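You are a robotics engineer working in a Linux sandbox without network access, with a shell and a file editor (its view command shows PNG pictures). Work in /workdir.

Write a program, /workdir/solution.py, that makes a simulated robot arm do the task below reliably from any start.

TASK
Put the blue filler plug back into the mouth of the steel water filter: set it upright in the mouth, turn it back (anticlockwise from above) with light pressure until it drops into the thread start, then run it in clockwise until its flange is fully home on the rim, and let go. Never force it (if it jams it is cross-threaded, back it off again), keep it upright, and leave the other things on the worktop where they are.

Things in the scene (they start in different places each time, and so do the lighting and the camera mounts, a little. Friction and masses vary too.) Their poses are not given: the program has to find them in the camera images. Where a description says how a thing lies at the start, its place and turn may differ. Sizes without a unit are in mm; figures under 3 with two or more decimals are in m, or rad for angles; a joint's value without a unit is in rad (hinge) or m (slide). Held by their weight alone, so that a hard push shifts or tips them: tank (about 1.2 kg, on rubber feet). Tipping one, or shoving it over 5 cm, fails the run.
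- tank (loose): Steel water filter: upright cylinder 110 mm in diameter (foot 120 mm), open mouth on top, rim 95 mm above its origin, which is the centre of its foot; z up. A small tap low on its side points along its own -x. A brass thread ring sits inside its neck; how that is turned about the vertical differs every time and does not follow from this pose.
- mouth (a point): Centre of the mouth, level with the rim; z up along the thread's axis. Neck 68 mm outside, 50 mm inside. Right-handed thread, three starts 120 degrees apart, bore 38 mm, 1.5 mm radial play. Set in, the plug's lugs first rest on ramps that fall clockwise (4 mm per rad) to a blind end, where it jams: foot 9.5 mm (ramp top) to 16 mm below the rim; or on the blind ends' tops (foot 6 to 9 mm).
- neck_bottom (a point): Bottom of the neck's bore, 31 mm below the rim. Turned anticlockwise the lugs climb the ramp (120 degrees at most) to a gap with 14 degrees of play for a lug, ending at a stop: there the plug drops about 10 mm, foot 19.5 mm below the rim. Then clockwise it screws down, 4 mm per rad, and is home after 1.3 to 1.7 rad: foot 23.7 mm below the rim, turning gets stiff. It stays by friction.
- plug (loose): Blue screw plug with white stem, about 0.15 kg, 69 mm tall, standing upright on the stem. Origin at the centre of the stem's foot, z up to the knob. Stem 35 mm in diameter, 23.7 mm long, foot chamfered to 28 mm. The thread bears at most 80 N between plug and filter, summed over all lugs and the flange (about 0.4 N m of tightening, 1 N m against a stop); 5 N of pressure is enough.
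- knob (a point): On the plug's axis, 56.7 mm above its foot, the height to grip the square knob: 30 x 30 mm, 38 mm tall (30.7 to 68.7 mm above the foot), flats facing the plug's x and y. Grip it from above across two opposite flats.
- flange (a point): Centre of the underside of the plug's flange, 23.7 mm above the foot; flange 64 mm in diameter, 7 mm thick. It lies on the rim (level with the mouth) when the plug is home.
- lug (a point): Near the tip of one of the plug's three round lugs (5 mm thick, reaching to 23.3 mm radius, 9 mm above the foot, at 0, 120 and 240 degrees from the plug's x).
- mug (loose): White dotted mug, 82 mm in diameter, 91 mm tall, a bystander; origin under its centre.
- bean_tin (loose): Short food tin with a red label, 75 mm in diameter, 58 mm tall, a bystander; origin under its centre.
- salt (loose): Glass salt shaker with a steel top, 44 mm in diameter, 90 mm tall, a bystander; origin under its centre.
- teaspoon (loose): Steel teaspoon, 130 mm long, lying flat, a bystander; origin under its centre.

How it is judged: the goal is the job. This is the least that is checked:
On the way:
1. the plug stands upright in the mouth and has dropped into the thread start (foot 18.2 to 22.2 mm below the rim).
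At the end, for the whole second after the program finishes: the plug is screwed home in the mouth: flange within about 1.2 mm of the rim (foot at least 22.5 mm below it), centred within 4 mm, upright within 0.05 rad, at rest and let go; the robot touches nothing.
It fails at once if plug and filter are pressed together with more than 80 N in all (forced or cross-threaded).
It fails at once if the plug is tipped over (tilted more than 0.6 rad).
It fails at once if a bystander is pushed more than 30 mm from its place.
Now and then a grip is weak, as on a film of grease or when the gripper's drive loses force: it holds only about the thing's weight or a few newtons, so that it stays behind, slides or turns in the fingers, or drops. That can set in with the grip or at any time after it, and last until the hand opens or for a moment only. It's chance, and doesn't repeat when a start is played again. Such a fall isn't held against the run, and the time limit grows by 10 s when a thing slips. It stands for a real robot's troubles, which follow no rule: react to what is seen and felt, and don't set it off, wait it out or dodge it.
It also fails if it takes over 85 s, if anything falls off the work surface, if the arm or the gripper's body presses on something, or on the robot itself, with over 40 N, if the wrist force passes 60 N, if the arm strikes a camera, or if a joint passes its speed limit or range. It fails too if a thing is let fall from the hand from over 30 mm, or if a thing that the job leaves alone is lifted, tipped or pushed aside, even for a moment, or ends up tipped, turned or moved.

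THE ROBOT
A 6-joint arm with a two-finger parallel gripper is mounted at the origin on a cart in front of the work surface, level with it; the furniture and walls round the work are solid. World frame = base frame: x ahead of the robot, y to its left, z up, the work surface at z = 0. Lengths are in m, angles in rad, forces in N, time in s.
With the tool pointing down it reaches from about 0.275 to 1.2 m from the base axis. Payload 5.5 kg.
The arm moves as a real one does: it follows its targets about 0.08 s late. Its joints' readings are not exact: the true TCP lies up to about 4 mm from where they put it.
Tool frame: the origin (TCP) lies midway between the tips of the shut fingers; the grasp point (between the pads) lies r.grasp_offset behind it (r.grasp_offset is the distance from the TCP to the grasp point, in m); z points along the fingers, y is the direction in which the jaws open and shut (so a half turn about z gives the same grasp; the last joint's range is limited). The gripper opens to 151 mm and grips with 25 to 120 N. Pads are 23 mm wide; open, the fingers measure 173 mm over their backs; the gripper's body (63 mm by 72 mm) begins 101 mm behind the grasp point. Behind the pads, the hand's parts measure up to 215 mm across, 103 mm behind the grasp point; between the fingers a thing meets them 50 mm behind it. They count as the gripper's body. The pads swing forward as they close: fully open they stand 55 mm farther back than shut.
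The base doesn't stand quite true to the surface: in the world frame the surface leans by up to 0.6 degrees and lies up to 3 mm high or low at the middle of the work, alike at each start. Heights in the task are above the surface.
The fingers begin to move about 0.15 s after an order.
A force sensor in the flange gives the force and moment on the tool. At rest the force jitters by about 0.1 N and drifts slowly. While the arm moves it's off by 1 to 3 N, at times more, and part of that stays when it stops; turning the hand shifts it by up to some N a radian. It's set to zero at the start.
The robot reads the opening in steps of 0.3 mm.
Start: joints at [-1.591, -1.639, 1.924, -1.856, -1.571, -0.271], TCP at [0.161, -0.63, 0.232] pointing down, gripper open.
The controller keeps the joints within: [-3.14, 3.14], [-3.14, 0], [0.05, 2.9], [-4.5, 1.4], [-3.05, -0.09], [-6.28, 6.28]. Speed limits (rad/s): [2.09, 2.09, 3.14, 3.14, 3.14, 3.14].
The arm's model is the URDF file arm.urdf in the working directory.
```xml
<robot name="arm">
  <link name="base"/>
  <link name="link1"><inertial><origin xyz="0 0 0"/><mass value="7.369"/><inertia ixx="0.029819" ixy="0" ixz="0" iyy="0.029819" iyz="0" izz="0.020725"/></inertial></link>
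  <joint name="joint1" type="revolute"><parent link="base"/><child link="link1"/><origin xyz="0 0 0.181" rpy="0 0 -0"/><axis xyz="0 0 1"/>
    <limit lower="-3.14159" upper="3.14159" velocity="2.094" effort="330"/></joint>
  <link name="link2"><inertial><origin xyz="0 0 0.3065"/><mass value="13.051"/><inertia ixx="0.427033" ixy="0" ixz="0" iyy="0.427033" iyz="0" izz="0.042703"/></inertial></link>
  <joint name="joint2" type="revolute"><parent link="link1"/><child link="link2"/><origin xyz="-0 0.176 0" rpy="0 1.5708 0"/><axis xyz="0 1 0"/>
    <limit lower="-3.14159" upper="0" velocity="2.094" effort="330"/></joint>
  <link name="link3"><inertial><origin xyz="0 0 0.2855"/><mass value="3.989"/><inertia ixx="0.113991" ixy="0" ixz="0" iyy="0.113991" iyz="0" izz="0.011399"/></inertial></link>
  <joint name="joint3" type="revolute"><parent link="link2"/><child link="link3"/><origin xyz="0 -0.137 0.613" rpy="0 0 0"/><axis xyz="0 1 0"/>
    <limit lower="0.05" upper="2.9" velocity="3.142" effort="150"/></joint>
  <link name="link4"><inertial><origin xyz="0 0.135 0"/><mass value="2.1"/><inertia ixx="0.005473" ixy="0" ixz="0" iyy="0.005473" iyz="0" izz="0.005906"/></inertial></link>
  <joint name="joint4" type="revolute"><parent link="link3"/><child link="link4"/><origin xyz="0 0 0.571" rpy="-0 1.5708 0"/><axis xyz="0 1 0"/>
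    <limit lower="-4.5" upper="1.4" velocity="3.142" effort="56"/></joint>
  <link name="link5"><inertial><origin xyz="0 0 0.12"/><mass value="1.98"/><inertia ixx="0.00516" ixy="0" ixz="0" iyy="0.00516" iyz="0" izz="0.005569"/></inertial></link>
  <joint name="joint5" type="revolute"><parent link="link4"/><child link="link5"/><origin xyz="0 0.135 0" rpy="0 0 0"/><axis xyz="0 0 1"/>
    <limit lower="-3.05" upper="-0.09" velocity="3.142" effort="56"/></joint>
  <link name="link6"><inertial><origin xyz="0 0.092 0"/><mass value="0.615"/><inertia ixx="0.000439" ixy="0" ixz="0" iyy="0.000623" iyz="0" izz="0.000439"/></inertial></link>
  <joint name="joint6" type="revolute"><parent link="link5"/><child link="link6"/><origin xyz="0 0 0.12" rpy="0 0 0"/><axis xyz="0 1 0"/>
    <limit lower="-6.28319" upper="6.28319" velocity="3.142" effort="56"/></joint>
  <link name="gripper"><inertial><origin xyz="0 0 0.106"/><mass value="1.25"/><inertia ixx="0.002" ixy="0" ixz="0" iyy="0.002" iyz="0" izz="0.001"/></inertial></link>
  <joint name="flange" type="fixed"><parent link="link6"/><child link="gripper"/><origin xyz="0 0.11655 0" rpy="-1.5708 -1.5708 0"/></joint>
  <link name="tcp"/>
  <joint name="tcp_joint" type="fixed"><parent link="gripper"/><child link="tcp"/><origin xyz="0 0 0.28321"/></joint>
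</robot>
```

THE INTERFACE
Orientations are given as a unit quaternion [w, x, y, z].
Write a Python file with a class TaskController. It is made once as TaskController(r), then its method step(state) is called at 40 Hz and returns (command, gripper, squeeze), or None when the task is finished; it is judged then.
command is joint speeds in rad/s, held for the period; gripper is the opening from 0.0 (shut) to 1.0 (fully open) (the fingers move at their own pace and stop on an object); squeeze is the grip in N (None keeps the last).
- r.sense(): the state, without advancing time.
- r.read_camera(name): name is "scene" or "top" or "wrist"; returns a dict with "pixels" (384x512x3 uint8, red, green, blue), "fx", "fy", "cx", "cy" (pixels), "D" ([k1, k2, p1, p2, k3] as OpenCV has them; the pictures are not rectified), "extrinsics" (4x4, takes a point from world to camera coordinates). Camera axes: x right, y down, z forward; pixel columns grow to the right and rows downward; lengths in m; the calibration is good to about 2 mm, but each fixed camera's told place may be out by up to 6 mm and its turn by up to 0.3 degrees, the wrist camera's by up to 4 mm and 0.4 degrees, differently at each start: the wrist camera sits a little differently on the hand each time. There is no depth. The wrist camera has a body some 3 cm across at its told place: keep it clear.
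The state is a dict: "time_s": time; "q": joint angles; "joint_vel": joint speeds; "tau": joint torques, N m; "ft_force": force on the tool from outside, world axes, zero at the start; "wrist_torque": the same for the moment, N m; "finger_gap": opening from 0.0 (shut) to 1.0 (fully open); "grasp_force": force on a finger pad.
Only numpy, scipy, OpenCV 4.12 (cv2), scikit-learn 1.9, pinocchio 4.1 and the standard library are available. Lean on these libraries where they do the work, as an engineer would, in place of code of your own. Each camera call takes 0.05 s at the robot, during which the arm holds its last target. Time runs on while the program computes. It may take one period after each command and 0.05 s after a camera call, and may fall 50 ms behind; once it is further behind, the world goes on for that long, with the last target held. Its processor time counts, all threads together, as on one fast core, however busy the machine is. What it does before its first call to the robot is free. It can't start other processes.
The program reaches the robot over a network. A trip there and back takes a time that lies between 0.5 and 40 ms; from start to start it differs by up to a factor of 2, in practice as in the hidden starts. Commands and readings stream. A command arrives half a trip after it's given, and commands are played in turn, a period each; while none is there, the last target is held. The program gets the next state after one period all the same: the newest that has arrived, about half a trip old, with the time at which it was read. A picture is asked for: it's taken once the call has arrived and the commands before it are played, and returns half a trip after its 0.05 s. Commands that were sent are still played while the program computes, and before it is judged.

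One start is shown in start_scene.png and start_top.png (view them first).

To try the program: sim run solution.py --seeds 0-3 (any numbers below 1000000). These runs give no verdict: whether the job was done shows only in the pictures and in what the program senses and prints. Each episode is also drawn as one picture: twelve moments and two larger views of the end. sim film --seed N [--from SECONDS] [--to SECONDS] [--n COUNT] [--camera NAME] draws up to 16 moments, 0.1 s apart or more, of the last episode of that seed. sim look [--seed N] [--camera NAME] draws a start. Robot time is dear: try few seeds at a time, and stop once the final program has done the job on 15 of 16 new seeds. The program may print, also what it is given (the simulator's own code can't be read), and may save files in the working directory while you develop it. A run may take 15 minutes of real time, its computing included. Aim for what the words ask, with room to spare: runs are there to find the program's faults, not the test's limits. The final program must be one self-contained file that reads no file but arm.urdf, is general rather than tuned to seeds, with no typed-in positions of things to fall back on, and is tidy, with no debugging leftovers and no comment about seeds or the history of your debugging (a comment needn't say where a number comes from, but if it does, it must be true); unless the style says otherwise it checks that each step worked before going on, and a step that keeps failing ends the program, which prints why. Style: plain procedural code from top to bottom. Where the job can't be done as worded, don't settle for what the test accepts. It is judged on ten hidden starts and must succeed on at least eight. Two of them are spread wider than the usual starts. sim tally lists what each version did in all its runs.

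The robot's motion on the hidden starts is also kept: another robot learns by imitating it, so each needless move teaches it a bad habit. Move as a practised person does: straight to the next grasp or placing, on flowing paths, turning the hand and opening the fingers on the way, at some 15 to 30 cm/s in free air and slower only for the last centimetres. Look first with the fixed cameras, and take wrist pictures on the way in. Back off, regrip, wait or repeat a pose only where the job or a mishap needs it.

View /workdir/start_scene.png

View /workdir/start_top.png

```bash
cd /workdir; ls -la; cat arm.urdf | head -5; sim --help; sim run --help; sim look --help; sim film --help; nproc; python3 -V
```

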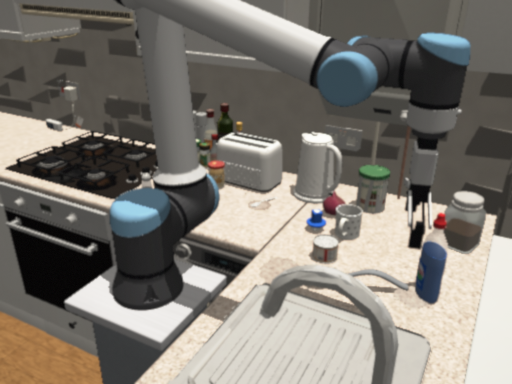

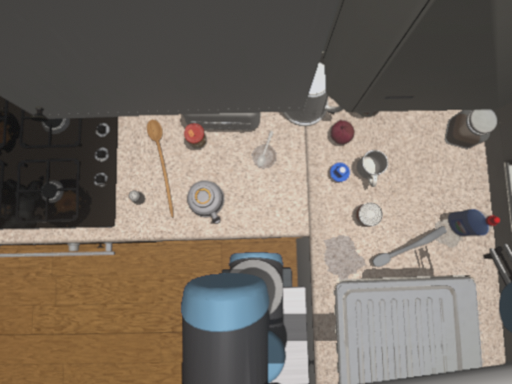

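```text
total 492
drwxr-xr-x  3 agent agent   4096 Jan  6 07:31 .
drwxr-xr-x 23 root  root    4096 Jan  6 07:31 ..
-rw-r--r--  1 agent agent   2863 Jan  1  1970 arm.urdf
drwxr-xr-x  2 agent agent   4096 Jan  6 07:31 pics
-rw-r--r--  1 agent agent 249697 Jan  1  1970 start_scene.png
-rw-r--r--  1 agent agent 236151 Jan  1  1970 start_top.png
<robot name="arm">
  <link name="base"/>
  <link name="link1"><inertial><origin xyz="0 0 0"/><mass value="7.369"/><inertia ixx="0.029819" ixy="0" ixz="0" iyy="0.029819" iyz="0" izz="0.020725"/></inertial></link>
  <joint name="joint1" type="revolute"><parent link="base"/><child link="link1"/><origin xyz="0 0 0.181" rpy="0 0 -0"/><axis xyz="0 0 1"/>
    <limit lower="-3.14159" upper="3.14159" velocity="2.094" effort="330"/></joint>
usage: sim [-h] {run,look,film,tally} ...

positional arguments:
  {run,look,film,tally}

options:
  -h, --help            show this help message and exit
usage: sim run [-h] [--seeds SEEDS] [--film] program

positional arguments:
  program

options:
  -h, --help     show this help message and exit
  --seeds SEEDS
  --film
usage: sim look [-h] [--seed SEED] [--camera CAMERA]

options:
  -h, --help       show this help message and exit
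  --seed SEED
  --camera CAMERA
usage: sim film [-h] [--seed SEED] [--from START] [--to STOP] [--n N]
                [--camera CAMERA]

options:
  -h, --help       show this help message and exit
  --seed SEED
  --from START
  --to STOP
  --n N
  --camera CAMERA
4
Python 3.13.15
```

```bash
cd /workdir; for s in 0 1 2 3; do for c in scene top wrist; do sim look --seed $s --camera $c; done; done; ls pics; sim tally
```

```text
picture: /workdir/pics/look_1.png
picture: /workdir/pics/look_2.png
picture: /workdir/pics/look_3.png
picture: /workdir/pics/look_4.png
picture: /workdir/pics/look_5.png
picture: /workdir/pics/look_6.png
picture: /workdir/pics/look_7.png
picture: /workdir/pics/look_8.png
picture: /workdir/pics/look_9.png
picture: /workdir/pics/look_10.png
picture: /workdir/pics/look_11.png
picture: /workdir/pics/look_12.png
look_1.png
look_10.png
look_11.png
look_12.png
look_2.png
look_3.png
look_4.png
look_5.png
look_6.png
look_7.png
look_8.png
look_9.png
no runs yet
```

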